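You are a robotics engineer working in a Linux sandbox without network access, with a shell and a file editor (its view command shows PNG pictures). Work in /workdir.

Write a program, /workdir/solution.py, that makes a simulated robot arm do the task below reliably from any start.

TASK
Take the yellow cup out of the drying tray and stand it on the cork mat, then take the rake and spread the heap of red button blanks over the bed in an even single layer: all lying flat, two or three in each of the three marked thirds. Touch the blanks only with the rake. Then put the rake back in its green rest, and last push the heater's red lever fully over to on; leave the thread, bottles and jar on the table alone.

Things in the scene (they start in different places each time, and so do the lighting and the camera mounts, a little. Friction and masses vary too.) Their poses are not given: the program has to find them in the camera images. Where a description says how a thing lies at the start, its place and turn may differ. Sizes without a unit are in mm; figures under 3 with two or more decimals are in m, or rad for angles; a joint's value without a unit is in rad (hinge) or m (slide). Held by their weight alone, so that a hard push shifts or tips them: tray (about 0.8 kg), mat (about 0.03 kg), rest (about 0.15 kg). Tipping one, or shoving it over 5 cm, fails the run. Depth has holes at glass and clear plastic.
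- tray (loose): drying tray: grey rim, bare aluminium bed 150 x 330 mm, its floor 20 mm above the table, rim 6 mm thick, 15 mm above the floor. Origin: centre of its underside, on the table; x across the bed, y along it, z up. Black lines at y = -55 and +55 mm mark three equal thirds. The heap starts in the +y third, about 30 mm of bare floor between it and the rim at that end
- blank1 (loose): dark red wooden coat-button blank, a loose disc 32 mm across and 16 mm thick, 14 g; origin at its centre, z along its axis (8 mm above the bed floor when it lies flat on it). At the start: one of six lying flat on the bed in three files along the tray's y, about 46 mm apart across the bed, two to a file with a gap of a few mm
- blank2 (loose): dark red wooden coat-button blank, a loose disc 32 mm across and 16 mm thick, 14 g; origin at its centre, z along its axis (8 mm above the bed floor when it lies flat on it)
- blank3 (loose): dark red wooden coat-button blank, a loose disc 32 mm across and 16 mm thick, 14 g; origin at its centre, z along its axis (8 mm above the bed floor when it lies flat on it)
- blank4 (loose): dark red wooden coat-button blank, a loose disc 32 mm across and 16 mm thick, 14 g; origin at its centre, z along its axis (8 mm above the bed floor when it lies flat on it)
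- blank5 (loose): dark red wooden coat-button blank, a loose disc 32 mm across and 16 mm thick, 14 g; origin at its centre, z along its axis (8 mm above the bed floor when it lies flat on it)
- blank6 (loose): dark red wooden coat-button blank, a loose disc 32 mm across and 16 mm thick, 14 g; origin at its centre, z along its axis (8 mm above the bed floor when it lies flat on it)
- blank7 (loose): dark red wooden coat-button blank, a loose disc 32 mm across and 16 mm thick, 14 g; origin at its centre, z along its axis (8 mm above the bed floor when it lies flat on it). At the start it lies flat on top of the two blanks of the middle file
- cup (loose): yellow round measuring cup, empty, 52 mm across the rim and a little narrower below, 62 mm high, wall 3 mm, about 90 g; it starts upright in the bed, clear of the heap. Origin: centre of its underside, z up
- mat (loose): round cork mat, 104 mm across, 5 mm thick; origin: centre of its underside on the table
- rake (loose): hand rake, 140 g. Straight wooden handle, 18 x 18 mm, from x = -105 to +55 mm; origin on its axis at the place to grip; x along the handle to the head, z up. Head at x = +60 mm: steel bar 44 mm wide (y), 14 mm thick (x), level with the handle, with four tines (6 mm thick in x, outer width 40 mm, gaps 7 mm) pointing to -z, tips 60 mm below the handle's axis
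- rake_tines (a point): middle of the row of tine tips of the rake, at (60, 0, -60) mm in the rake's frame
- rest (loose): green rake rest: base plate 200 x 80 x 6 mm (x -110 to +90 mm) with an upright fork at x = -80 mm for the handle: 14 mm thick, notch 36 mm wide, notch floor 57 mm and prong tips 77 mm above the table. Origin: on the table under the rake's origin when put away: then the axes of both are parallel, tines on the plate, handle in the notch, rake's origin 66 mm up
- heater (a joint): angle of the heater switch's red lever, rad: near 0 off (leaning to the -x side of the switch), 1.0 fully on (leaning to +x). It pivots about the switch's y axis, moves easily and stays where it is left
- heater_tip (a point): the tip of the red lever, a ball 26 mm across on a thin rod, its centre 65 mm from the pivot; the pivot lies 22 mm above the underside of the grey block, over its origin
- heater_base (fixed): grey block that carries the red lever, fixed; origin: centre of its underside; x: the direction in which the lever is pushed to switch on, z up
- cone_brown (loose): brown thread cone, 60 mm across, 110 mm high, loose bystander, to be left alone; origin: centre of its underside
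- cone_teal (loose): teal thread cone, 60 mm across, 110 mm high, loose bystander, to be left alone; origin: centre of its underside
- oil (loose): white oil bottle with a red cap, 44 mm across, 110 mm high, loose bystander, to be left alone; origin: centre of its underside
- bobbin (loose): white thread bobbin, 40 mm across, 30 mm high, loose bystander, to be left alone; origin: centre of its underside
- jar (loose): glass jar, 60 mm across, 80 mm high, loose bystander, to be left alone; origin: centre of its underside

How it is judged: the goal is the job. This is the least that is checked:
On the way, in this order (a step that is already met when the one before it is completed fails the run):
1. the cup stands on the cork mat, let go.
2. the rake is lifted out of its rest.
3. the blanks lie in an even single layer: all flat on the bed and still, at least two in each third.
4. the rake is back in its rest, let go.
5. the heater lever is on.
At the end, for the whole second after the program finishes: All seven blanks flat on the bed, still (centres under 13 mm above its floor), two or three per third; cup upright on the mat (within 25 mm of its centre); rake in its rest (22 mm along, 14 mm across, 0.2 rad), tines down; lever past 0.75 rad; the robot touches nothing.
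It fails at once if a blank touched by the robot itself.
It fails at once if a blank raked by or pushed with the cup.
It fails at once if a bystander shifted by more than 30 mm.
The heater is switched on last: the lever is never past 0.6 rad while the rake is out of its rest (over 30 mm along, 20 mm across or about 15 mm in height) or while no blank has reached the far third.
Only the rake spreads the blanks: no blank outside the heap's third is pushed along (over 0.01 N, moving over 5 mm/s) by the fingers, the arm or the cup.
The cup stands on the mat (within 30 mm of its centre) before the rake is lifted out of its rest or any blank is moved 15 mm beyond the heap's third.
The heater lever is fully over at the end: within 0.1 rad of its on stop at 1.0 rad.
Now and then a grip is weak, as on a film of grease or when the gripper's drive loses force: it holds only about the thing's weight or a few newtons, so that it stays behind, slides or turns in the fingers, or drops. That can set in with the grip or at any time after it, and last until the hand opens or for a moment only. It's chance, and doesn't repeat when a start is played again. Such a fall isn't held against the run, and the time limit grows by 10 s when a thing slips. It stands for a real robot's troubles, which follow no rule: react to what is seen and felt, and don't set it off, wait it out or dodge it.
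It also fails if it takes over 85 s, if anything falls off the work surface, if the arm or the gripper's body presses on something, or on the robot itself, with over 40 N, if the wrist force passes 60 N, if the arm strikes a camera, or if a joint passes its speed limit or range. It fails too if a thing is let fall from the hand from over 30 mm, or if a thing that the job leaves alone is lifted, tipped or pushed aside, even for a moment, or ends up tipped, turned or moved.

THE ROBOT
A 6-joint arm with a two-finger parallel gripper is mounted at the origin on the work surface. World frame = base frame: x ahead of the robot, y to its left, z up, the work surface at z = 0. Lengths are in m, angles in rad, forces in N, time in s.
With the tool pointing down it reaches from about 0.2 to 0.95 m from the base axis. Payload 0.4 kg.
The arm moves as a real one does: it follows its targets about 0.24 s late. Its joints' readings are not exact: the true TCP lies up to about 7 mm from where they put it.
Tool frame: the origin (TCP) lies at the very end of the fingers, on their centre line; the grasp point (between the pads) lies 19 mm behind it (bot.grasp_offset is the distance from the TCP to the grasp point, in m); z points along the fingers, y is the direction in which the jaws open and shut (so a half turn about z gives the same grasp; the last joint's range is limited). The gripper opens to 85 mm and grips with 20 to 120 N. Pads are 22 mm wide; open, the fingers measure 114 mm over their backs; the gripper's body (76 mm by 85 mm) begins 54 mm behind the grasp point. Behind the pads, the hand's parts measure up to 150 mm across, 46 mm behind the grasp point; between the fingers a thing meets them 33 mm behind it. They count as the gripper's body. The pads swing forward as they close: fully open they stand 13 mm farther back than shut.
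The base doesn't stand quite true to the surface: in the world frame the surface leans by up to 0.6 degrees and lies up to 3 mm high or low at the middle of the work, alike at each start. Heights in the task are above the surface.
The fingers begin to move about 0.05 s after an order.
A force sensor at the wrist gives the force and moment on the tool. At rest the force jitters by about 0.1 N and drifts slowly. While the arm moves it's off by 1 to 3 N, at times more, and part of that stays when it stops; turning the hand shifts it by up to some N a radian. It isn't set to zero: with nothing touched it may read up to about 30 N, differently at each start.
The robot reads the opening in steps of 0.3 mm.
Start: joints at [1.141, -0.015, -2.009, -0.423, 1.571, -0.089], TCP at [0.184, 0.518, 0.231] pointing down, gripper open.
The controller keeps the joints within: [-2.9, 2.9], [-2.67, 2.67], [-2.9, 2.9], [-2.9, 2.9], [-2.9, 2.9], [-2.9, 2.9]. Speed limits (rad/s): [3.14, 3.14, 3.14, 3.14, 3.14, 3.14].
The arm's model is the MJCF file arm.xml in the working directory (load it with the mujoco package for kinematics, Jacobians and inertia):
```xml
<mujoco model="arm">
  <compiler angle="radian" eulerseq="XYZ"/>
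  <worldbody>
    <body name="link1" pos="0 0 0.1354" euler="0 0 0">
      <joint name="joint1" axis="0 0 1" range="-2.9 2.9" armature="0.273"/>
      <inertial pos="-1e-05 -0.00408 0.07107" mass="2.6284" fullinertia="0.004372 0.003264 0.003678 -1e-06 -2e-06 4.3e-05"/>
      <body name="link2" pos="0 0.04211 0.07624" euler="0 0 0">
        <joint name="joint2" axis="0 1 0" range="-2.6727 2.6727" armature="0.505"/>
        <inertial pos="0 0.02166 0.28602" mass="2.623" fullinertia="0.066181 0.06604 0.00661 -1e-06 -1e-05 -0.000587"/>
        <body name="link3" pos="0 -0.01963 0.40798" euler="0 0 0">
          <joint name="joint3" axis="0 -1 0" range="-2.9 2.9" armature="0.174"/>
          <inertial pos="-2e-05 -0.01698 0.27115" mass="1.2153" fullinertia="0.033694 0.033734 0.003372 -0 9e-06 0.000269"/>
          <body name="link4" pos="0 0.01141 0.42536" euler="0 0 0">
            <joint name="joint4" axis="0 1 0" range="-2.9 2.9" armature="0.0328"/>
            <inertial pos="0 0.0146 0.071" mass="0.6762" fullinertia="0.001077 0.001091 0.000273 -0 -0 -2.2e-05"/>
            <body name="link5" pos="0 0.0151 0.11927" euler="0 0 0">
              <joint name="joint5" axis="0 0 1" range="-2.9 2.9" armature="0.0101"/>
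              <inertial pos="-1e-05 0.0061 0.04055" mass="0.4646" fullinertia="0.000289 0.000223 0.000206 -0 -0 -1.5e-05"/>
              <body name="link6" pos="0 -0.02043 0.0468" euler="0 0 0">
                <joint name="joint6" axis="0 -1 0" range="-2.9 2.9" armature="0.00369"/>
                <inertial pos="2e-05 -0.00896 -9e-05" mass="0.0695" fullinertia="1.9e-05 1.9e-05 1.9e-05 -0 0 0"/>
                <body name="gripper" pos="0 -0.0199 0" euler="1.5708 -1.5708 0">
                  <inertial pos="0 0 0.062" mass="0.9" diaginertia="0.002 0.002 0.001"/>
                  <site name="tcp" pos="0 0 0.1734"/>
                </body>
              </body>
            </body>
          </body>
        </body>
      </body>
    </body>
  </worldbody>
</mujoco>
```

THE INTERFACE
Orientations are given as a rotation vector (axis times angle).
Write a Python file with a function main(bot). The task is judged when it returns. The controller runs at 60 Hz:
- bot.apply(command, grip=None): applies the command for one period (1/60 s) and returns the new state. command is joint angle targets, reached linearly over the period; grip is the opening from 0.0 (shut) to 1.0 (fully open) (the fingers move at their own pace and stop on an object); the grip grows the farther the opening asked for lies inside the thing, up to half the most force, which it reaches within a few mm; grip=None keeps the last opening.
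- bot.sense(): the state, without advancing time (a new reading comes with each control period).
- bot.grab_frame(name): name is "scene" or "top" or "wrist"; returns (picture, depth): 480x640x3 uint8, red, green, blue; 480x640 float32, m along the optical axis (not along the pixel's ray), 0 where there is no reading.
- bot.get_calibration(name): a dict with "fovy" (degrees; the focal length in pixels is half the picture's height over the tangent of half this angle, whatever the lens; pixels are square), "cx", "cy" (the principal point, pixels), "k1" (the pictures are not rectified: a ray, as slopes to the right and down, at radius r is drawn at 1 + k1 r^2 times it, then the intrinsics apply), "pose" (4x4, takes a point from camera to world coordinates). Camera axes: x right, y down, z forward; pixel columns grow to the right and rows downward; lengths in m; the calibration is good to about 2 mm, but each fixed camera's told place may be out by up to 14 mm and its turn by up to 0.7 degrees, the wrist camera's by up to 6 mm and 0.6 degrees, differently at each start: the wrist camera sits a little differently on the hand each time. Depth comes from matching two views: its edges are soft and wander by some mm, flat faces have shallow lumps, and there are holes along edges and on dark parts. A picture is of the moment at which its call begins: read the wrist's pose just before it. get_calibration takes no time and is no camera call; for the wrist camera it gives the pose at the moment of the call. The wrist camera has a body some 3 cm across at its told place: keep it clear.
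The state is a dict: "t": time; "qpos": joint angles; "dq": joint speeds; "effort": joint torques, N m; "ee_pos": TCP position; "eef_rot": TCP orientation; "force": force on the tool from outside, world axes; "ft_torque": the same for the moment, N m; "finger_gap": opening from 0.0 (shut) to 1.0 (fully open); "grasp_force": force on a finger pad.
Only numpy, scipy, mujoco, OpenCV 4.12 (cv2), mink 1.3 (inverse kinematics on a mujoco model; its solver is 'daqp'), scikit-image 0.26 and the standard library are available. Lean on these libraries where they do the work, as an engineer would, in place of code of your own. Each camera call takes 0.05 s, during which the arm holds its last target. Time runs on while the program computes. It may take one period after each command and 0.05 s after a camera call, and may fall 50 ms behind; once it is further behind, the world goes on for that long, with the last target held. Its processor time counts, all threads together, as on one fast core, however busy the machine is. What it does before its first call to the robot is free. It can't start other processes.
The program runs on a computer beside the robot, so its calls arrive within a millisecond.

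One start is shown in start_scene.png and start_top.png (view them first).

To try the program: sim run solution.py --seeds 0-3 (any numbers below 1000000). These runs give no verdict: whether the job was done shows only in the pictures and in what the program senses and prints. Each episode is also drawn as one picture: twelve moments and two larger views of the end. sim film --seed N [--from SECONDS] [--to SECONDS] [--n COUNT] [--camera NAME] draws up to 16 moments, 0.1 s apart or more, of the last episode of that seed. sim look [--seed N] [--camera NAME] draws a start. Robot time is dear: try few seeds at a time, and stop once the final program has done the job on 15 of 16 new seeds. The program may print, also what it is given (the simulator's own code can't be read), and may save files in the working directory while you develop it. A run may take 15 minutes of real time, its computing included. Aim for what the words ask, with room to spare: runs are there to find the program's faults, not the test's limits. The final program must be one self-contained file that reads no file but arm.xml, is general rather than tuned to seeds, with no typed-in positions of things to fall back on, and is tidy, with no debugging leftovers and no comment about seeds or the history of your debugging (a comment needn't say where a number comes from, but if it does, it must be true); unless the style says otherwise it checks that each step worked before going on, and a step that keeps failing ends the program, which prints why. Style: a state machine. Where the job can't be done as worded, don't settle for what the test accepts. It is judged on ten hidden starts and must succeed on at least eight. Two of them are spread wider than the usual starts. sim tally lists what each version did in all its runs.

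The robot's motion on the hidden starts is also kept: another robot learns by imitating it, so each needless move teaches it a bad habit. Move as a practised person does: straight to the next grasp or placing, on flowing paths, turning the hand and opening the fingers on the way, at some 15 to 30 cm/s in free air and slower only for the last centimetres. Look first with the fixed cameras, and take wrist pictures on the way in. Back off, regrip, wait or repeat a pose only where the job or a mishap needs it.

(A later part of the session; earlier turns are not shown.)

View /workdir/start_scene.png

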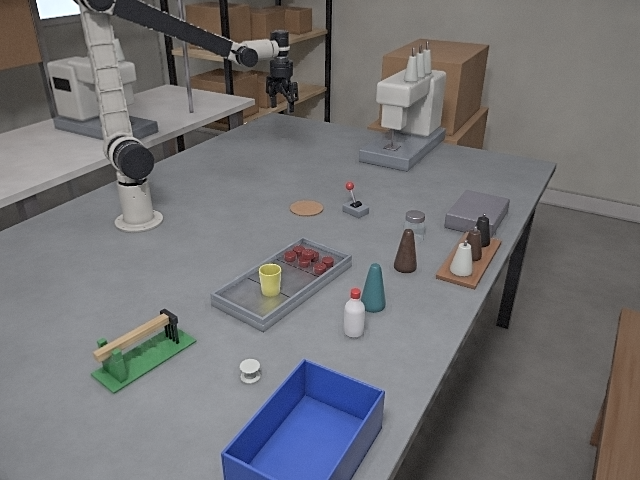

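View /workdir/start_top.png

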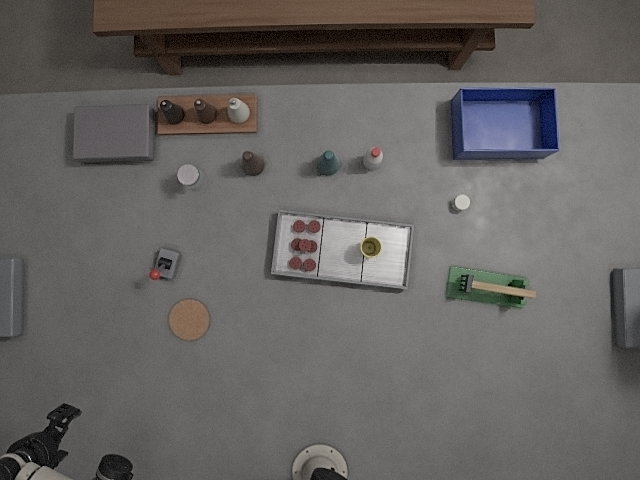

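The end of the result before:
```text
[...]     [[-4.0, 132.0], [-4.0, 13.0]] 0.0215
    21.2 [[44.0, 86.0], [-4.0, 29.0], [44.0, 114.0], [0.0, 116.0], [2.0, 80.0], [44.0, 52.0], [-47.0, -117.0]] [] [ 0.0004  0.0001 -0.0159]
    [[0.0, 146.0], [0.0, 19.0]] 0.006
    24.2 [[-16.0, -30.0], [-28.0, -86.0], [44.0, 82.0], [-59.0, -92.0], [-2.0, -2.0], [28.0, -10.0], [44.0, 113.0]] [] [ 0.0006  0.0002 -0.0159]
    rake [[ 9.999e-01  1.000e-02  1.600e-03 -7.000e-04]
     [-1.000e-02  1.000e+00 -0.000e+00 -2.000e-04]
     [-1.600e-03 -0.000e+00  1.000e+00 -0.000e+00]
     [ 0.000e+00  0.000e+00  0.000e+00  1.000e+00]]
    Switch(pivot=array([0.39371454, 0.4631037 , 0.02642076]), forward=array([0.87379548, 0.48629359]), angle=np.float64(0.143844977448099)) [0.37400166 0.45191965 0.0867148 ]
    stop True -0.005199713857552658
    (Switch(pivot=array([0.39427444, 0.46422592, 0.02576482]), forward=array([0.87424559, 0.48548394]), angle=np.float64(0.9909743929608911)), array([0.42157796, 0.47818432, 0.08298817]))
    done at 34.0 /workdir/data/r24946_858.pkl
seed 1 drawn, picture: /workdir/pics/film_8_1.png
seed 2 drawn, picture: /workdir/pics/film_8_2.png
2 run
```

```bash
cd /workdir; python3 dev/tr.py r24934 14.5 26.5 5;python3 dev/tr.py r24934 31.5 34 2; python3 dev/fr.py r24934 14.4 26
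```

View /workdir/pics/a.png

View /workdir/pics/film_8_2.png

```text
14.57 [587.2 102.4 152.1] [15.3 58.6 -0. ] F [-0.2  0.6 -2.9] T [-0.122 -0.07   0.054] gap 16.8 cmd 4.0 gf 60.8
14.65 [591.7 125.5 152.1] [14.4 50.  -3.5] F [ 0.4 -0.1 -1.6] T [ 0.027 -0.032  0.062] gap 16.8 cmd 4.0 gf 60.8
14.78 [598.5 155.5 151.1] [  8.9  25.1 -17. ] F [ 1.1  0.3 -1.8] T [ 0.05  -0.024  0.052] gap 16.8 cmd 4.0 gf 60.8
14.92 [603.2 171.7 143.1] [  4.3   9.  -20.3] F [ 0.4  1.2 -1. ] T [ 0.045 -0.072  0.06 ] gap 16.8 cmd 4.0 gf 60.8
15.00 [604.3 176.2 134.5] [ -2.4   7.5 -13.6] F [ 0.9 -0.5 -1.1] T [-0.    -0.023  0.054] gap 16.8 cmd 4.0 gf 60.8
15.08 [605.6 178.7 129.2] [-19.3  13.3  -8.2] F [ 1.2 -0.  -2.1] T [-0.011 -0.091  0.049] gap 16.8 cmd 4.0 gf 60.8
15.17 [604.  179.5 126.6] [-34.7  21.5  -5.5] F [ 2.2 -0.5 -1.4] T [ 0.029 -0.22   0.046] gap 16.8 cmd 4.0 gf 60.8
15.25 [593.4 185.6 122.3] [-34.   20.7  -2.4] F [ 0.3  0.1 -2.8] T [-0.012 -0.053  0.048] gap 16.8 cmd 4.0 gf 60.8
15.33 [581.4 193.1 120.7] [-24.3  14.5  -6.6] F [ 0.4 -0.7 -2.3] T [-0.046 -0.019  0.046] gap 16.8 cmd 4.0 gf 60.8
15.42 [571.1 200.9 119.2] [-14.    6.6 -16.2] F [ 0.7 -0.6  0.1] T [-0.026  0.001  0.048] gap 16.8 cmd 4.0 gf 60.8
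15.50 [564.5 205.6 115.3] [ -7.4   2.  -25. ] F [ 1.1  0.4 -2.1] T [-0.012 -0.064  0.042] gap 16.8 cmd 4.0 gf 60.8
15.58 [561.4 207.3 109.5] [ -4.3   0.3 -28.3] F [-0.5 -0.1 -1.7] T [-0.018 -0.024  0.055] gap 16.8 cmd 4.0 gf 60.8
15.67 [559.4 207.9 100.1] [ -2.3  -0.5 -22.6] F [-0.6  0.8 -2.5] T [-0.018 -0.018  0.052] gap 16.8 cmd 4.0 gf 60.8
15.75 [558.1 207.4  90.8] [ -0.3  -3.1 -13.6] F [ 0.   1.4 -3.5] T [-0.016 -0.022  0.055] gap 16.8 cmd 4.0 gf 60.8
15.83 [557.6 206.5  84.5] [  2.1 -11.6  -7.3] F [ 0.2 -0.1 -2.5] T [-0.019 -0.031  0.054] gap 16.8 cmd 4.0 gf 60.8
15.92 [557.6 205.5  81.1] [  4.9 -23.5  -3.9] F [ 0.   2.2 -2.3] T [0.182 0.02  0.052] gap 16.8 cmd 4.0 gf 60.8
16.00 [559.  199.3  79.3] [  6.3 -30.2  -2.1] F [ 0.6 -0.4 -1.3] T [ 0.011 -0.018  0.052] gap 16.8 cmd 4.0 gf 60.8
16.08 [561.2 189.7  78.3] [  6.8 -33.8  -1.1] F [-0.5 -0.9 -2.8] T [ 0.003 -0.035  0.049] gap 16.8 cmd 4.0 gf 60.8
16.17 [563.5 178.2  77. ] [  7.1 -35.3   0.1] F [-0.5  2.1 -1.2] T [ 0.009 -0.022  0.055] gap 16.8 cmd 4.0 gf 60.8
16.25 [566.  165.7  75.9] [  7.4 -35.8   1.3] F [-0.1  1.3 -2.9] T [-0.012 -0.031  0.053] gap 16.8 cmd 4.0 gf 60.8
16.33 [568.5 152.9  75.5] [  7.6 -36.1   1.7] F [ 0.4  0.1 -1.1] T [-0.02  -0.027  0.048] gap 16.8 cmd 4.0 gf 60.8
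16.42 [571.4 139.9  75.9] [  7.4 -36.2   1.3] F [-0.4  0.4 -1.8] T [-0.015 -0.045  0.055] gap 16.8 cmd 4.0 gf 60.8
16.50 [574.3 126.9  76.3] [  7.3 -36.2   0.9] F [-0.3 -0.1 -2.2] T [-0.011 -0.032  0.049] gap 16.8 cmd 4.0 gf 60.8
16.58 [577.  113.8  76.7] [  7.2 -36.2   0.5] F [-0.3  0.3 -2.2] T [-0.013 -0.04   0.051] gap 16.8 cmd 4.0 gf 60.8
16.67 [579.5 100.6  76.7] [  7.5 -36.    0.5] F [ 0.1 -0.8 -1.3] T [-0.015 -0.032  0.056] gap 16.8 cmd 4.0 gf 60.8
16.75 [581.6  87.3  76.7] [  8.  -35.8   0.5] F [-0.4  0.9 -1.2] T [-0.02  -0.035  0.055] gap 16.8 cmd 4.0 gf 60.8
16.83 [583.8  73.9  76.9] [  8.6 -35.5   0.3] F [ 0.5  1.1 -3.3] T [-0.012  0.002  0.05 ] gap 16.8 cmd 4.0 gf 60.8
16.92 [587.2  60.7  77.9] [  7.9 -35.2  -0.7] F [ 1.5 -0.1 -0.8] T [-0.014 -0.034  0.054] gap 16.8 cmd 4.0 gf 60.8
17.00 [590.2  47.3  78.1] [  7.5 -34.7  -0.9] F [ 0.3  0.2 -0.9] T [-0.016 -0.028  0.052] gap 16.8 cmd 4.0 gf 60.8
17.08 [593.   34.5  77.9] [  6.7 -31.3  -0.7] F [-0.1 -0.3 -2.8] T [-0.021 -0.034  0.049] gap 16.8 cmd 4.0 gf 60.8
17.17 [595.6  22.5  77.7] [  4.7 -22.4  -0.4] F [ 1.1  1.  -1.7] T [-0.044 -0.037  0.052] gap 16.8 cmd 4.0 gf 60.8
17.25 [597.7  12.8  77.5] [  2.7 -12.9   2.3] F [ 0.  -0.5 -2.5] T [-0.069 -0.045  0.053] gap 16.8 cmd 4.0 gf 60.8
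17.33 [598.8   6.7  77.7] [ 1.5 -6.7 10. ] F [ 0.2 -1.  -3.3] T [-0.066 -0.037  0.055] gap 16.8 cmd 4.0 gf 60.8
17.42 [599.1   3.4  78.4] [ 1.2 -3.5 21.5] F [ 0.3 -0.5 -2.9] T [-0.043 -0.058  0.056] gap 16.8 cmd 4.0 gf 60.8
17.50 [598.8   1.9  82.6] [ 1.6 -1.6 29.3] F [ 0.5  0.2 -3.2] T [-0.03  -0.027  0.059] gap 16.8 cmd 4.0 gf 60.7
17.58 [599.6   1.1  91.7] [ 0.7  4.5 27.4] F [ 0.2  0.5 -2.3] T [-0.045 -0.043  0.046] gap 16.8 cmd 4.0 gf 60.8
17.67 [600.5   1.1 102.3] [-0.4 19.1 18.8] F [ 0.  -1.  -1.4] T [-0.1   -0.032  0.063] gap 16.8 cmd 4.0 gf 60.8
17.75 [601.    4.7 110.9] [-1.2 37.5 10.3] F [-0.3 -0.1 -0.5] T [-0.117 -0.044  0.054] gap 16.8 cmd 4.0 gf 60.8
17.88 [600.8  23.6 117.7] [-1.2 45.6  3.5] F [ 1.8  0.6 -0.4] T [-0.042 -0.042  0.06 ] gap 16.8 cmd 4.0 gf 60.8
17.97 [600.3  39.4 119.2] [-1.2 62.5  2. ] F [ 1.1  0.6 -1.9] T [-0.021 -0.026  0.056] gap 16.8 cmd 4.0 gf 60.8
18.10 [600.4  72.1 122.2] [-1.6 59.7 -1. ] F [ 1.8  0.3 -1.2] T [-0.009 -0.063  0.044] gap 16.8 cmd 4.0 gf 60.8
18.18 [600.1  94.6 123.3] [-1.7 69.  -2.1] F [ 0.8  0.6 -0.9] T [-0.027 -0.022  0.054] gap 16.8 cmd 4.0 gf 60.8
18.32 [600.  130.1 123.6] [-2.  61.6 -2.5] F [ 1.9  1.4 -2.3] T [-0.025 -0.047  0.053] gap 16.8 cmd 4.0 gf 60.8
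18.40 [599.6 151.8 123.7] [-1.7 54.  -2.5] F [ 1.7 -0.8 -1.9] T [-0.028 -0.035  0.047] gap 16.8 cmd 4.0 gf 60.8
18.53 [598.1 185.6 123.9] [-0.3 22.1 -2.7] F [-1.5  0.9  0.6] T [-0.026 -0.028  0.049] gap 16.8 cmd 4.0 gf 60.8
18.67 [597.5 201.3 123.1] [ 0.4  6.4 -1.9] F [ 0.8  0.3 -1.5] T [ 0.032 -0.024  0.044] gap 16.8 cmd 4.0 gf 60.8
18.75 [597.5 204.8 122.4] [ 0.2  6.1 -1.2] F [ 0.2  0.  -1.2] T [-0.003 -0.035  0.05 ] gap 16.8 cmd 4.0 gf 60.8
18.83 [597.7 206.5 121.8] [-0.2  8.9 -1.5] F [ 0.1  0.2 -1.5] T [-0.022 -0.034  0.057] gap 16.8 cmd 4.0 gf 60.8
18.92 [598.2 207.5 121.4] [-0.9 10.  -6.2] F [ 0.3 -0.9 -1.4] T [-0.094 -0.045  0.039] gap 16.8 cmd 4.0 gf 60.8
19.00 [598.4 209.3 120.1] [ -1.1   8.3 -14.6] F [ 0.2 -0.1 -1.6] T [-0.016 -0.039  0.047] gap 16.8 cmd 4.0 gf 60.8
19.08 [598.3 213.  116.5] [ -1.    4.5 -19.9] F [ 0.5 -0.5 -1.9] T [-0.016 -0.02   0.053] gap 16.8 cmd 4.0 gf 60.8
19.17 [599.2 216.3 111.7] [ -1.8   1.1 -18.7] F [-0.3 -1.  -0.9] T [-0.006 -0.063  0.056] gap 16.8 cmd 4.0 gf 60.8
19.25 [598.5 218.9 105. ] [ -0.4  -5.5 -12.4] F [ 1.3  0.3 -1.3] T [ 0.029 -0.018  0.054] gap 16.8 cmd 4.0 gf 60.8
19.33 [597.9 218.   99.2] [  2.3 -16.5  -6.6] F [ 0.3 -0.1 -2. ] T [-0.023 -0.03   0.049] gap 16.8 cmd 4.0 gf 60.8
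19.42 [597.9 215.6  96.1] [  5.3 -30.2  -3.5] F [ 0.2  0.7 -1.7] T [-0.02  -0.029  0.058] gap 16.8 cmd 4.0 gf 60.8
19.50 [599.4 207.5  94.4] [  6.7 -38.5  -1.8] F [ 0.2  1.4 -1.1] T [ 0.034 -0.029  0.046] gap 16.8 cmd 4.0 gf 60.8
19.58 [601.6 195.2  92.5] [  7.5 -42.6   0.1] F [-0.  -0.1 -2. ] T [ 0.007 -0.033  0.048] gap 16.8 cmd 4.0 gf 60.8
19.67 [603.9 180.5  90.9] [  8.1 -44.3   1.7] F [-2.  -0.1 -1.5] T [ 0.001 -0.023  0.06 ] gap 16.8 cmd 4.0 gf 60.8
19.75 [607.  164.8  90.9] [  8.1 -45.    1.7] F [-0.1 -1.3 -1.4] T [-0.016 -0.047  0.058] gap 16.8 cmd 4.0 gf 60.8
19.83 [610.2 148.7  91.3] [  7.8 -45.2   1.3] F [ 1.7 -0.1 -1.2] T [-0.012 -0.037  0.054] gap 16.8 cmd 4.0 gf 60.8
19.92 [613.2 132.2  91.3] [  7.  -40.8   1.3] F [ 0.2 -0.2 -1.2] T [-0.019 -0.035  0.057] gap 16.8 cmd 4.0 gf 60.8
20.00 [616.2 115.1  91.4] [  4.7 -28.    1.3] F [-0.3 -0.1 -1.6] T [-0.022 -0.038  0.054] gap 16.8 cmd 4.0 gf 60.8
20.08 [618.7 100.8  91.6] [  2.3 -13.9   3.4] F [-0.7 -0.2 -1.7] T [-0.095 -0.05   0.06 ] gap 16.8 cmd 4.0 gf 60.8
20.17 [620.   93.5  92.3] [ 1.  -6.6 10.2] F [ 0.4 -0.2 -1.4] T [-0.095 -0.038  0.05 ] gap 16.8 cmd 4.0 gf 60.8
20.25 [620.2  89.8  94.3] [ 0.7 -2.4 18.5] F [ 0.7  0.3 -2.1] T [-0.065 -0.055  0.053] gap 16.8 cmd 4.0 gf 60.8
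20.33 [618.8  88.2  97.9] [ 1.   5.3 21.5] F [ 0.1 -0.4 -2.8] T [-0.069 -0.018  0.057] gap 16.8 cmd 4.0 gf 60.8
20.42 [618.9  88.4 104.9] [-1.7 20.5 16.2] F [ 0.6  0.1 -2.7] T [-0.092 -0.033  0.053] gap 16.8 cmd 4.0 gf 60.8
20.50 [619.4  92.3 112.2] [-6.  38.6  8.9] F [ 0.9 -0.7 -1.6] T [-0.129 -0.055  0.06 ] gap 16.8 cmd 4.0 gf 60.8
20.63 [616.8 112.1 118.1] [-7.8 44.3  3. ] F [-0.3 -1.3 -1.6] T [-0.045 -0.037  0.051] gap 16.8 cmd 4.0 gf 60.8
20.72 [614.  128.1 119.4] [-8.2 46.6  1.7] F [ 0.7 -0.6 -0.9] T [-0.028 -0.034  0.059] gap 16.8 cmd 4.0 gf 60.8
20.85 [609.5 154.6 121.2] [-3.6 23.6 -0.1] F [-0.1 -0.7 -2. ] T [-0.028 -0.04   0.045] gap 16.8 cmd 4.0 gf 60.8
20.93 [607.1 168.1 122.4] [ 6.8 19.4 -1.2] F [-0.3 -0.3 -1.7] T [-0.035  0.014  0.049] gap 16.8 cmd 4.0 gf 60.8
21.02 [607.9 174.7 122.8] [18.4 27.5 -1.6] F [-0.1  0.1 -1.2] T [-0.034  0.03   0.049] gap 16.8 cmd 4.0 gf 60.8
21.10 [612.8 182.5 122.5] [24.9 33.2 -1.3] F [-0.2 -0.  -1.9] T [-0.04   0.029  0.051] gap 16.8 cmd 4.0 gf 60.8
21.18 [621.6 191.5 122.5] [21.5 30.6 -3.6] F [-0.3 -0.4 -3.7] T [-0.096 -0.049  0.054] gap 16.8 cmd 4.0 gf 60.8
21.27 [630.4 202.7 122.5] [ 13.6  20.3 -11. ] F [ 0.8  1.4 -2.4] T [ 0.001 -0.074  0.052] gap 16.8 cmd 4.0 gf 60.8
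21.35 [636.5 212.9 120.7] [  7.5  10.2 -21.4] F [ 0.2  0.4 -1.1] T [ 0.004 -0.095  0.054] gap 16.8 cmd 4.0 gf 60.8
21.43 [639.5 218.7 114.7] [  4.5   4.3 -27.5] F [ 1.1  0.1 -0.9] T [-0.013 -0.05   0.051] gap 16.8 cmd 4.0 gf 60.8
21.52 [641.5 220.7 105.6] [  2.4   2.3 -25.9] F [-0.1  0.7 -2.2] T [-0.007 -0.052  0.057] gap 16.8 cmd 4.0 gf 60.8
21.60 [643.  221.9  96.1] [  1.    0.6 -18.7] F [-1.  -0.7 -2.1] T [-0.019 -0.032  0.045] gap 16.8 cmd 4.0 gf 60.8
21.68 [644.6 222.5  89.2] [ -0.7  -4.9 -11.9] F [ 1.2  0.1 -1.2] T [-0.017 -0.058  0.05 ] gap 16.8 cmd 4.0 gf 60.8
21.77 [645.  222.2  84.4] [ -1.  -15.8  -7.1] F [ 0.8  0.1 -1.7] T [-0.001 -0.058  0.035] gap 16.8 cmd 4.0 gf 60.8
21.85 [644.3 220.   81.3] [ -0.2 -26.9  -4. ] F [ 0.6  0.2 -0.9] T [-0.011 -0.036  0.063] gap 16.8 cmd 4.0 gf 60.8
21.93 [644.3 212.5  78.6] [  0.6 -32.7  -1.4] F [ 0.9  1.  -1.9] T [ 0.008 -0.051  0.056] gap 16.8 cmd 4.0 gf 60.8
22.02 [643.8 201.7  75.8] [  2.9 -35.    1.4] F [-0.5  0.4 -2.5] T [ 0.003 -0.01   0.051] gap 16.8 cmd 4.0 gf 60.8
22.10 [644.6 189.5  75.5] [  4.2 -36.    1.8] F [ 0.5  1.2 -1.5] T [ 0.002 -0.032  0.056] gap 16.8 cmd 4.0 gf 60.8
22.18 [646.2 176.7  76. ] [  4.8 -36.4   1.2] F [ 0.3  0.9 -2.3] T [-0.006 -0.032  0.054] gap 16.8 cmd 4.0 gf 60.8
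22.27 [648.  163.7  76.5] [  4.9 -35.2   0.7] F [ 2.1  0.6 -1.7] T [-0.015 -0.039  0.046] gap 16.8 cmd 4.0 gf 60.8
22.35 [650.  150.5  76.9] [  4.  -28.3   0.4] F [-0.7 -0.6 -0.9] T [-0.009 -0.035  0.048] gap 16.8 cmd 4.0 gf 60.8
22.43 [652.  137.3  77.1] [  2.  -16.1   1. ] F [ 1.  -0.  -1.3] T [-0.016 -0.026  0.049] gap 16.8 cmd 4.0 gf 60.8
22.52 [653.4 127.6  77.3] [ 0.7 -6.4  5.8] F [ 0.1 -0.9 -1.3] T [-0.061 -0.047  0.055] gap 16.8 cmd 4.0 gf 60.8
22.60 [654.1 123.8  78.6] [ 0.  -2.6 15. ] F [ 0.6  0.6 -1.5] T [-0.056 -0.046  0.061] gap 16.8 cmd 4.0 gf 60.8
22.68 [653.5 122.1  81.7] [ 0.6 -0.9 24.7] F [ 0.9 -0.6 -1.5] T [-0.038 -0.045  0.048] gap 16.8 cmd 4.0 gf 60.8
22.77 [652.  121.5  87.2] [ 2.1 -2.2 29. ] F [-0.2 -0.  -1.7] T [-0.035 -0.012  0.053] gap 16.8 cmd 4.0 gf 60.8
22.85 [652.3 121.3  96.8] [  1.6 -11.7  23.9] F [ 1.   1.  -1.7] T [-0.025 -0.024  0.049] gap 16.8 cmd 4.0 gf 60.8
22.93 [653.2 120.6 107. ] [  0.5 -30.1  14.3] F [ 1.1  1.  -0.1] T [-0.013 -0.055  0.049] gap 16.8 cmd 4.0 gf 60.8
23.02 [653.5 115.7 114. ] [  0.  -48.3   7.2] F [ 0.3  2.2 -1.5] T [0.107 0.005 0.056] gap 16.8 cmd 4.0 gf 60.8
23.15 [656.   90.9 121.2] [ -2.9 -54.3   0. ] F [ 0.7 -0.1 -1.9] T [-0.016 -0.058  0.048] gap 16.8 cmd 4.0 gf 60.8
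23.23 [655.8  72.5 122. ] [ -2.9 -65.8  -0.7] F [ 0.7 -0.3 -1.4] T [-0.092 -0.03   0.061] gap 16.8 cmd 4.0 gf 60.8
23.37 [655.4  37.5 122.3] [ -2.9 -63.4  -1. ] F [-0.7 -0.4 -1.5] T [-0.024 -0.043  0.058] gap 16.8 cmd 4.0 gf 60.8
23.50 [655.    2.1 122.4] [ -2.8 -55.8  -1.1] F [ 0.8 -1.3 -3.3] T [-0.019 -0.035  0.058] gap 16.8 cmd 4.0 gf 60.8
23.58 [654.5 -20.6 122.5] [ -2.5 -48.8  -1.2] F [-1.6 -0.  -0.9] T [-0.023 -0.057  0.052] gap 16.8 cmd 4.0 gf 60.8
23.72 [652.8 -51.8 122.4] [ -0.7 -19.3  -1. ] F [-1.1 -1.7 -2.2] T [-0.106 -0.015  0.057] gap 16.8 cmd 4.0 gf 60.8
23.80 [651.8 -62.  122.4] [ 0.2 -9.2  5.7] F [ 0.7 -1.6 -1.6] T [-0.101 -0.024  0.052] gap 16.8 cmd 4.0 gf 60.8
23.88 [651.  -66.8 122.2] [ 0.5 -5.2 17.7] F [ 0.2  0.3 -2.2] T [-0.066 -0.024  0.053] gap 16.8 cmd 4.0 gf 60.8
23.97 [650.2 -69.  124.5] [-1.2 -7.6 24.4] F [ 0.9  1.3 -2.3] T [-0.035 -0.026  0.049] gap 16.8 cmd 4.0 gf 60.8
24.05 [650.4 -70.8 132.1] [ -6.9 -15.8  19.5] F [ 0.4  0.9 -2. ] T [-0.035 -0.054  0.06 ] gap 16.8 cmd 4.0 gf 60.8
24.13 [649.7 -73.2 140.7] [-14.8 -29.2  11. ] F [-0.4  0.8 -0.4] T [-0.023 -0.073  0.063] gap 16.8 cmd 4.0 gf 60.8
24.22 [647.7 -79.5 147.7] [-23.4 -42.3   4. ] F [ 0.2  1.6 -0.3] T [ 0.078 -0.091  0.044] gap 16.8 cmd 4.0 gf 60.8
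24.30 [642.  -92.7 151.7] [-28.8 -49.5   0. ] F [ 2.1 -0.1 -0.7] T [ 0.024 -0.071  0.068] gap 16.8 cmd 4.0 gf 60.8
24.38 [ 632.8 -109.2  152.3] [-30.9 -53.5  -0.5] F [ 0.2 -0.3 -2.2] T [-0.006 -0.044  0.056] gap 16.8 cmd 4.0 gf 60.8
24.47 [ 622.5 -127.5  152.3] [-31.8 -55.7  -0.6] F [ 1.7 -0.  -1.7] T [-0.019 -0.029  0.051] gap 16.8 cmd 4.0 gf 60.8
24.55 [ 612.  -147.   152.5] [-32.5 -56.7  -0.8] F [ 0.5 -0.1 -2.5] T [-0.028 -0.048  0.051] gap 16.8 cmd 4.0 gf 60.8
24.63 [ 601.3 -167.1  152.8] [-33.  -57.1  -1.1] F [-1.1  0.6 -4.1] T [-0.023 -0.038  0.049] gap 16.8 cmd 4.0 gf 60.8
24.72 [ 590.3 -187.5  152.9] [-33.2 -57.1  -1.2] F [ 0.5  0.8 -2.5] T [-0.027 -0.039  0.06 ] gap 16.8 cmd 4.0 gf 60.8
24.80 [ 579.1 -208.2  152.9] [-33.1 -56.9  -1.2] F [ 1.2  0.8 -3. ] T [-0.027 -0.039  0.053] gap 16.8 cmd 4.0 gf 60.8
24.88 [ 567.8 -229.   152.9] [-33.  -56.5  -1.2] F [ 0.5  0.5 -2.3] T [-0.024 -0.039  0.04 ] gap 16.8 cmd 4.0 gf 60.8
24.97 [ 556.5 -249.8  152.9] [-32.9 -56.3  -1.2] F [ 1.2 -1.  -3.8] T [-0.028 -0.033  0.06 ] gap 16.8 cmd 4.0 gf 60.8
25.05 [ 545.1 -270.5  152.9] [-32.8 -56.   -1.2] F [-0.2  0.5 -1.3] T [-0.025 -0.033  0.064] gap 16.8 cmd 4.0 gf 60.8
25.13 [ 533.8 -291.2  152.9] [-32.6 -55.8  -1.2] F [ 2.4  1.2 -1.3] T [-0.033 -0.025  0.05 ] gap 16.8 cmd 4.0 gf 60.8
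25.22 [ 522.2 -311.7  153.1] [-32.2 -55.7  -1.3] F [ 1.3  0.3 -1.1] T [-0.027 -0.052  0.055] gap 16.8 cmd 4.0 gf 60.8
25.30 [ 509.7 -331.9  153. ] [-30.8 -55.8  -1.3] F [ 0.8  0.7 -0.7] T [-0.028 -0.034  0.046] gap 16.8 cmd 4.0 gf 60.8
25.38 [ 497.6 -352.1  152.7] [-28.3 -53.2  -0.9] F [-1.3  1.4 -2.2] T [-0.065  0.012  0.051] gap 16.8 cmd 4.0 gf 60.8
25.47 [ 486.6 -371.9  152.9] [-24.3 -46.1  -2.1] F [-0.3 -1.1 -1.2] T [-0.05  -0.019  0.049] gap 16.8 cmd 4.0 gf 60.8
25.55 [ 476.7 -390.1  153. ] [-18.1 -34.8  -8.4] F [ 0.7 -1.4 -3.1] T [-0.082 -0.01   0.044] gap 16.8 cmd 4.0 gf 60.8
25.63 [ 468.3 -404.7  151.8] [-10.9 -22.3 -20. ] F [-0.2 -1.6 -1.4] T [-0.081  0.015  0.054] gap 16.8 cmd 4.0 gf 60.8
25.72 [ 463.  -415.3  147.3] [ -5.7 -11.9 -31.4] F [ 0.3 -2.  -1.7] T [-0.084 -0.001  0.047] gap 16.8 cmd 4.0 gf 60.8
25.80 [ 460.8 -422.2  139.2] [ -3.5  -5.  -35. ] F [-0.7 -0.3 -1.8] T [-0.066 -0.019  0.059] gap 16.8 cmd 4.0 gf 60.8
25.88 [ 459.9 -426.   128.5] [ -2.6  -1.2 -32.1] F [ 0.8  0.6 -2.2] T [-0.056 -0.029  0.048] gap 16.8 cmd 4.0 gf 60.8
25.97 [ 458.9 -427.4  116.9] [ -1.6   0.2 -29.5] F [ 0.4  0.1 -1.4] T [-0.03  -0.027  0.042] gap 16.8 cmd 4.0 gf 60.8
26.05 [ 458.5 -427.9  106.6] [ -1.2   0.7 -30.5] F [ 1.7 -0.2 -0.8] T [-0.038 -0.023  0.047] gap 16.8 cmd 4.0 gf 60.8
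26.13 [ 458.3 -427.9   96.1] [ -1.    0.7 -27.5] F [-0.3 -0.5 -2. ] T [-0.031 -0.024  0.061] gap 16.8 cmd 4.0 gf 60.8
26.22 [ 457.9 -427.6   85.6] [ -0.6   0.4 -20.4] F [ 1.1  0.4 -2.2] T [-0.026 -0.032  0.052] gap 16.8 cmd 4.0 gf 60.8
26.30 [ 457.6 -427.2   77. ] [ -0.3   0.  -14.3] F [ 0.6 -0.2 -2.3] T [-0.024 -0.032  0.045] gap 16.8 cmd 4.0 gf 60.8
26.38 [ 457.5 -427.2   71. ] [ -0.2  -0.  -10.8] F [-0.3  0.2 -2.3] T [-0.019 -0.038  0.043] gap 16.8 cmd 4.0 gf 60.8
26.47 [ 457.5 -427.2   66.7] [-0.2  0.  -8.2] F [ 0.1  0.7 -2.6] T [-0.038 -0.034  0.054] gap 16.8 cmd 4.0 gf 60.8
31.52 [400.4 410.8 121.2] [ -0.6  -0.  -35.5] F [0.  1.2 0.5] T [ 0.007 -0.035  0.05 ] gap 0.0 cmd 0.0 gf 0.0
31.55 [400.6 411.3 116.8] [ -0.8  -0.6 -34.7] F [0.3 0.7 0.3] T [ 0.002 -0.042  0.058] gap 0.0 cmd 0.0 gf 0.0
31.58 [400.7 411.7 112.1] [ -0.8  -0.9 -32.7] F [ 0.7  0.3 -1. ] T [-0.005 -0.023  0.05 ] gap 0.0 cmd 0.0 gf 0.0
31.62 [400.6 411.9 107.3] [ -0.7  -1.1 -29.7] F [ 0.7  0.5 -1.1] T [-0.003 -0.026  0.048] gap 0.0 cmd 0.0 gf 0.0
31.65 [400.6 412.  102.6] [ -0.2  -1.2 -26.1] F [ 0.5 -0.4 -0.8] T [-0.013 -0.033  0.049] gap 0.0 cmd 0.0 gf 0.0
31.68 [400.5 412.   98.3] [  0.6  -1.1 -22.1] F [ 0.1 -0.5 -1.4] T [-0.017 -0.026  0.054] gap 0.0 cmd 0.0 gf 0.0
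31.72 [400.5 412.   94.4] [  2.   -0.9 -18.2] F [-0.7 -0.1  0.2] T [-0.001 -0.023  0.048] gap 0.0 cmd 0.0 gf 0.0
31.75 [400.6 412.   90.9] [  3.8  -0.5 -14.8] F [-0.1 -0.3 -0.1] T [-0.011 -0.022  0.047] gap 0.0 cmd 0.0 gf 0.0
31.78 [400.7 411.9  87.9] [  6.2  -0.1 -11.8] F [ 0.2 -0.4 -0. ] T [-0.017 -0.017  0.048] gap 0.0 cmd 0.0 gf 0.0
31.82 [400.9 412.   85.4] [ 8.8  0.3 -9.3] F [-0.7  0.   0.2] T [-0.015 -0.014  0.053] gap 0.0 cmd 0.0 gf 0.0
31.85 [401.4 412.1  83.4] [11.5  0.6 -7.3] F [-0.3  0.3  0.7] T [ 0.005 -0.022  0.045] gap 0.0 cmd 0.0 gf 0.0
31.88 [401.7 412.1  81.5] [14.5  1.2 -5.4] F [0.4 0.  0.5] T [ 0.001 -0.028  0.05 ] gap 0.0 cmd 0.0 gf 0.0
31.92 [402.  411.8  79.4] [17.5  1.9 -3.3] F [-0.2  0.4 -0.6] T [-0.003  0.034  0.049] gap 0.0 cmd 0.0 gf 0.0
31.95 [403.1 411.6  77.7] [19.7  2.7 -1.6] F [-0.7  0.7 -0.8] T [-0.016  0.014  0.047] gap 0.0 cmd 0.0 gf 0.0
31.98 [404.9 411.7  76.8] [21.2  3.1 -0.6] F [-0.6  0.2 -0.8] T [-0.013  0.006  0.045] gap 0.0 cmd 0.0 gf 0.0
32.02 [407.3 412.1  76.3] [22.1  3.2 -0.2] F [-1.  -1.4  0.4] T [-0.168  0.224  0.036] gap -0.0 cmd 0.0 gf 1.0
32.05 [409.7 412.8  76.6] [23.   2.9 -0.5] F [-14.7  -9.8  18.4] T [-1.746  2.328 -0.056] gap -0.0 cmd 0.0 gf 10.0
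32.08 [413.6 413.6  78.5] [22.4  2.6 -2.3] F [-19.8 -14.8  29.4] T [-2.727  3.065 -0.13 ] gap -0.0 cmd 0.0 gf 14.9
32.12 [418.6 414.8  81.3] [20.7  1.9 -5.2] F [-5.8 -7.  14. ] T [-1.06   0.927 -0.017] gap -0.0 cmd 0.0 gf 5.0
32.15 [421.5 416.6  81.1] [21.1  0.7 -5. ] F [-1.7 -0.3  3.3] T [-0.109  0.286  0.035] gap -0.0 cmd 0.0 gf 1.3
32.18 [423.6 416.7  79.6] [22.3  1.1 -3.5] F [-2.2 -0.   2.1] T [-0.056  0.305  0.04 ] gap -0.0 cmd 0.0 gf 1.2
32.22 [425.9 416.6  78.2] [23.2  1.6 -2.1] F [-2.9 -0.5  1.1] T [-0.012  0.3    0.048] gap -0.0 cmd 0.0 gf 0.9
32.25 [428.7 416.6  77.3] [23.6  2.1 -1.2] F [-2.8 -0.5  1.3] T [-0.015  0.275  0.041] gap -0.0 cmd 0.0 gf 0.9
32.28 [431.7 416.9  76.7] [23.5  2.3 -0.6] F [-1.8 -0.2  1.4] T [-0.022  0.249  0.041] gap -0.0 cmd 0.0 gf 0.8
32.32 [435.  417.2  76.4] [22.8  2.4 -0.3] F [-1.8  0.3  0.7] T [-0.011  0.228  0.058] gap -0.0 cmd 0.0 gf 0.8
32.35 [438.3 417.6  76.2] [21.4  2.3 -0.1] F [-2.2  0.6  1.6] T [-0.007  0.2    0.059] gap -0.0 cmd 0.0 gf 0.7
32.38 [441.6 417.9  76.1] [19.5  2.1 -0. ] F [-0.7  0.9  0.4] T [0.001 0.186 0.054] gap -0.0 cmd 0.0 gf 0.6
32.42 [444.9 418.3  76.1] [17.3  1.9  0. ] F [-1.3  1.4  0.4] T [0.028 0.16  0.051] gap -0.0 cmd 0.0 gf 0.6
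32.45 [447.8 418.7  76.1] [15.1  1.7  0.1] F [-1.4  1.5  0.9] T [0.06  0.149 0.049] gap -0.0 cmd 0.0 gf 0.6
32.48 [450.6 419.   76.1] [13.   1.4  0.1] F [-1.8  1.   0.2] T [0.085 0.14  0.064] gap -0.0 cmd 0.0 gf 0.5
32.52 [452.9 419.3  76. ] [11.3  1.2  0.1] F [-0.2  0.8 -0. ] T [0.139 0.145 0.057] gap -0.0 cmd 0.0 gf 0.5
32.55 [454.9 419.5  75.9] [10.   1.1  0.3] F [-1.   1.1 -0.3] T [0.142 0.167 0.062] gap -0.0 cmd 0.0 gf 0.5
32.58 [456.6 419.6  75.7] [9.  1.  0.4] F [-0.8  0.8 -0.9] T [0.139 0.178 0.065] gap -0.0 cmd 0.0 gf 0.5
32.62 [458.1 419.7  75.6] [8.1 1.  0.6] F [-1.1  0.8 -0.7] T [0.135 0.182 0.062] gap -0.0 cmd 0.0 gf 0.5
32.65 [459.5 419.8  75.4] [7.4 1.  0.7] F [-0.7  0.4 -1.1] T [0.095 0.181 0.056] gap -0.0 cmd 0.0 gf 0.5
32.68 [460.7 419.8  75.4] [6.9 1.  0.8] F [-1.   0.5 -0.5] T [0.081 0.174 0.049] gap -0.0 cmd 0.0 gf 0.5
32.72 [461.8 419.9  75.3] [6.5 1.1 0.8] F [-1.2  0.2 -0.2] T [0.06  0.179 0.055] gap -0.0 cmd 0.0 gf 0.5
32.75 [462.8 419.9  75.3] [6.1 1.1 0.8] F [-1.6  0.1  0. ] T [0.026 0.189 0.053] gap -0.0 cmd 0.0 gf 0.5
32.78 [463.7 420.   75.3] [5.8 1.1 0.8] F [-1.2  0.6 -0.2] T [0.004 0.181 0.056] gap -0.0 cmd 0.0 gf 0.5
32.82 [464.7 420.1  75.4] [5.6 1.1 0.7] F [-0.8  0.6 -1.1] T [-0.016  0.176  0.052] gap -0.0 cmd 0.0 gf 0.5
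32.85 [465.6 420.2  75.5] [5.3 1.1 0.6] F [-0.8  0.1 -0.2] T [-0.037  0.173  0.048] gap -0.0 cmd 0.0 gf 0.4
32.88 [466.4 420.3  75.6] [5.1 1.  0.5] F [-0.8  0.4 -0. ] T [-0.025  0.166  0.045] gap -0.0 cmd 0.0 gf 0.4
32.92 [467.2 420.4  75.7] [5.  1.  0.4] F [-0.5  0.   0.1] T [-0.041  0.171  0.042] gap -0.0 cmd 0.0 gf 0.5
32.95 [467.5 420.5  75.5] [5.3 1.  0.6] F [-4.7 -0.8  1.8] T [-0.231  0.806  0.045] gap -0.0 cmd 0.0 gf 2.5
32.98 [467.7 420.6  75.4] [-0.1 -0.1  0. ] F [-7.8 -2.9  4.3] T [-0.586  1.36   0.008] gap -0.0 cmd 0.0 gf 4.4
33.02 [467.9 420.7  75.2] [-0.3 -0.2  0.3] F [-10.7  -4.6   6.7] T [-0.886  1.798 -0.004] gap -0.0 cmd 0.0 gf 6.1
33.05 [467.9 420.8  75.2] [-0.6 -0.2  1. ] F [-11.6  -5.6   7.8] T [-1.053  2.029 -0.016] gap -0.0 cmd 0.0 gf 7.0
33.08 [467.9 420.8  75.2] [-0.9 -0.3  2.3] F [-11.5  -5.6   7.8] T [-1.032  1.962 -0.007] gap -0.0 cmd 0.0 gf 6.8
33.12 [467.9 420.7  75.2] [-1.5 -0.3  4.4] F [-11.5  -5.4   7.8] T [-1.02   1.944 -0.013] gap -0.0 cmd 0.0 gf 6.8
33.15 [467.9 420.7  75.2] [-2.3 -0.4  7.4] F [-11.2  -5.1   8. ] T [-0.973  1.887 -0.002] gap -0.0 cmd 0.0 gf 6.6
33.18 [467.8 420.7  75.2] [-3.3 -0.4 11.2] F [-9.8 -4.4  7.1] T [-0.804  1.692  0.005] gap -0.0 cmd 0.0 gf 5.9
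33.22 [467.6 420.6  75.5] [-4.4 -0.4 15.5] F [-7.3 -2.3  3. ] T [-0.436  1.247  0.027] gap -0.0 cmd 0.0 gf 3.9
33.25 [467.4 420.4  75.9] [-5.5 -0.4 20. ] F [-3.3 -0.  -1.4] T [0.02  0.625 0.048] gap -0.0 cmd 0.0 gf 1.3
33.28 [467.5 420.1  77.3] [-7.2 -0.2 23.8] F [ 0.7 -0.2 -0.7] T [0.007 0.035 0.042] gap -0.0 cmd 0.0 gf 0.1
33.32 [467.9 419.7  79.8] [-9.   0.  26.4] F [ 0.5 -0.5  0.4] T [-0.004 -0.044  0.049] gap -0.0 cmd 0.0 gf 0.0
33.35 [467.9 419.2  82.8] [-10.4   0.4  28.5] F [-0.1  0.2 -0.6] T [-0.005 -0.027  0.055] gap -0.0 cmd 0.0 gf 0.0
33.38 [467.8 418.6  86.3] [-11.8   0.9  30.1] F [-0.6 -0.2 -1.7] T [-0.009 -0.025  0.044] gap 0.0 cmd 0.0 gf 0.0
33.42 [468.  417.4  90.4] [-13.3   1.9  31. ] F [-0.2  0.7 -1.2] T [-0.01  -0.052  0.045] gap 0.0 cmd 0.0 gf 0.0
33.45 [466.7 417.9  94.7] [-13.3   1.3  31. ] F [1.3 0.7 0.7] T [ 0.006 -0.033  0.046] gap 0.0 cmd 0.0 gf 0.0
33.48 [465.1 418.6  99.3] [-12.7   0.5  30.2] F [-0.3  0.9 -0.3] T [-0.004 -0.023  0.057] gap 0.0 cmd 0.0 gf 0.0
33.52 [463.4 419.  103.9] [-11.8   0.1  28.4] F [-0.8  0.   0.1] T [-0.012 -0.023  0.049] gap 0.0 cmd 0.0 gf 0.0
33.55 [461.9 419.1 108.5] [-10.9  -0.1  25.8] F [-1.   1.5 -0.7] T [-0.01  -0.026  0.037] gap 0.0 cmd 0.0 gf 0.0
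33.58 [460.4 419.1 113. ] [-9.7 -0.2 22.5] F [-1.1  1.   0.3] T [-0.022 -0.011  0.045] gap 0.0 cmd 0.0 gf 0.0
33.62 [458.9 419.3 117.2] [-8.3 -0.3 18.8] F [0.3 0.6 0.4] T [-0.02  -0.026  0.045] gap 0.0 cmd 0.0 gf 0.0
33.65 [457.5 419.4 121. ] [-7.  -0.4 15.2] F [0.8 1.  0.7] T [-0.016 -0.021  0.04 ] gap 0.0 cmd 0.0 gf 0.0
33.68 [456.2 419.5 124.3] [-5.7 -0.6 11.8] F [0.5 1.6 1.2] T [-0.023 -0.011  0.048] gap 0.0 cmd 0.0 gf 0.0
33.72 [455.  419.7 127. ] [-4.5 -0.7  9.1] F [0.2 0.8 1. ] T [-0.011 -0.021  0.04 ] gap 0.0 cmd 0.0 gf 0.0
```

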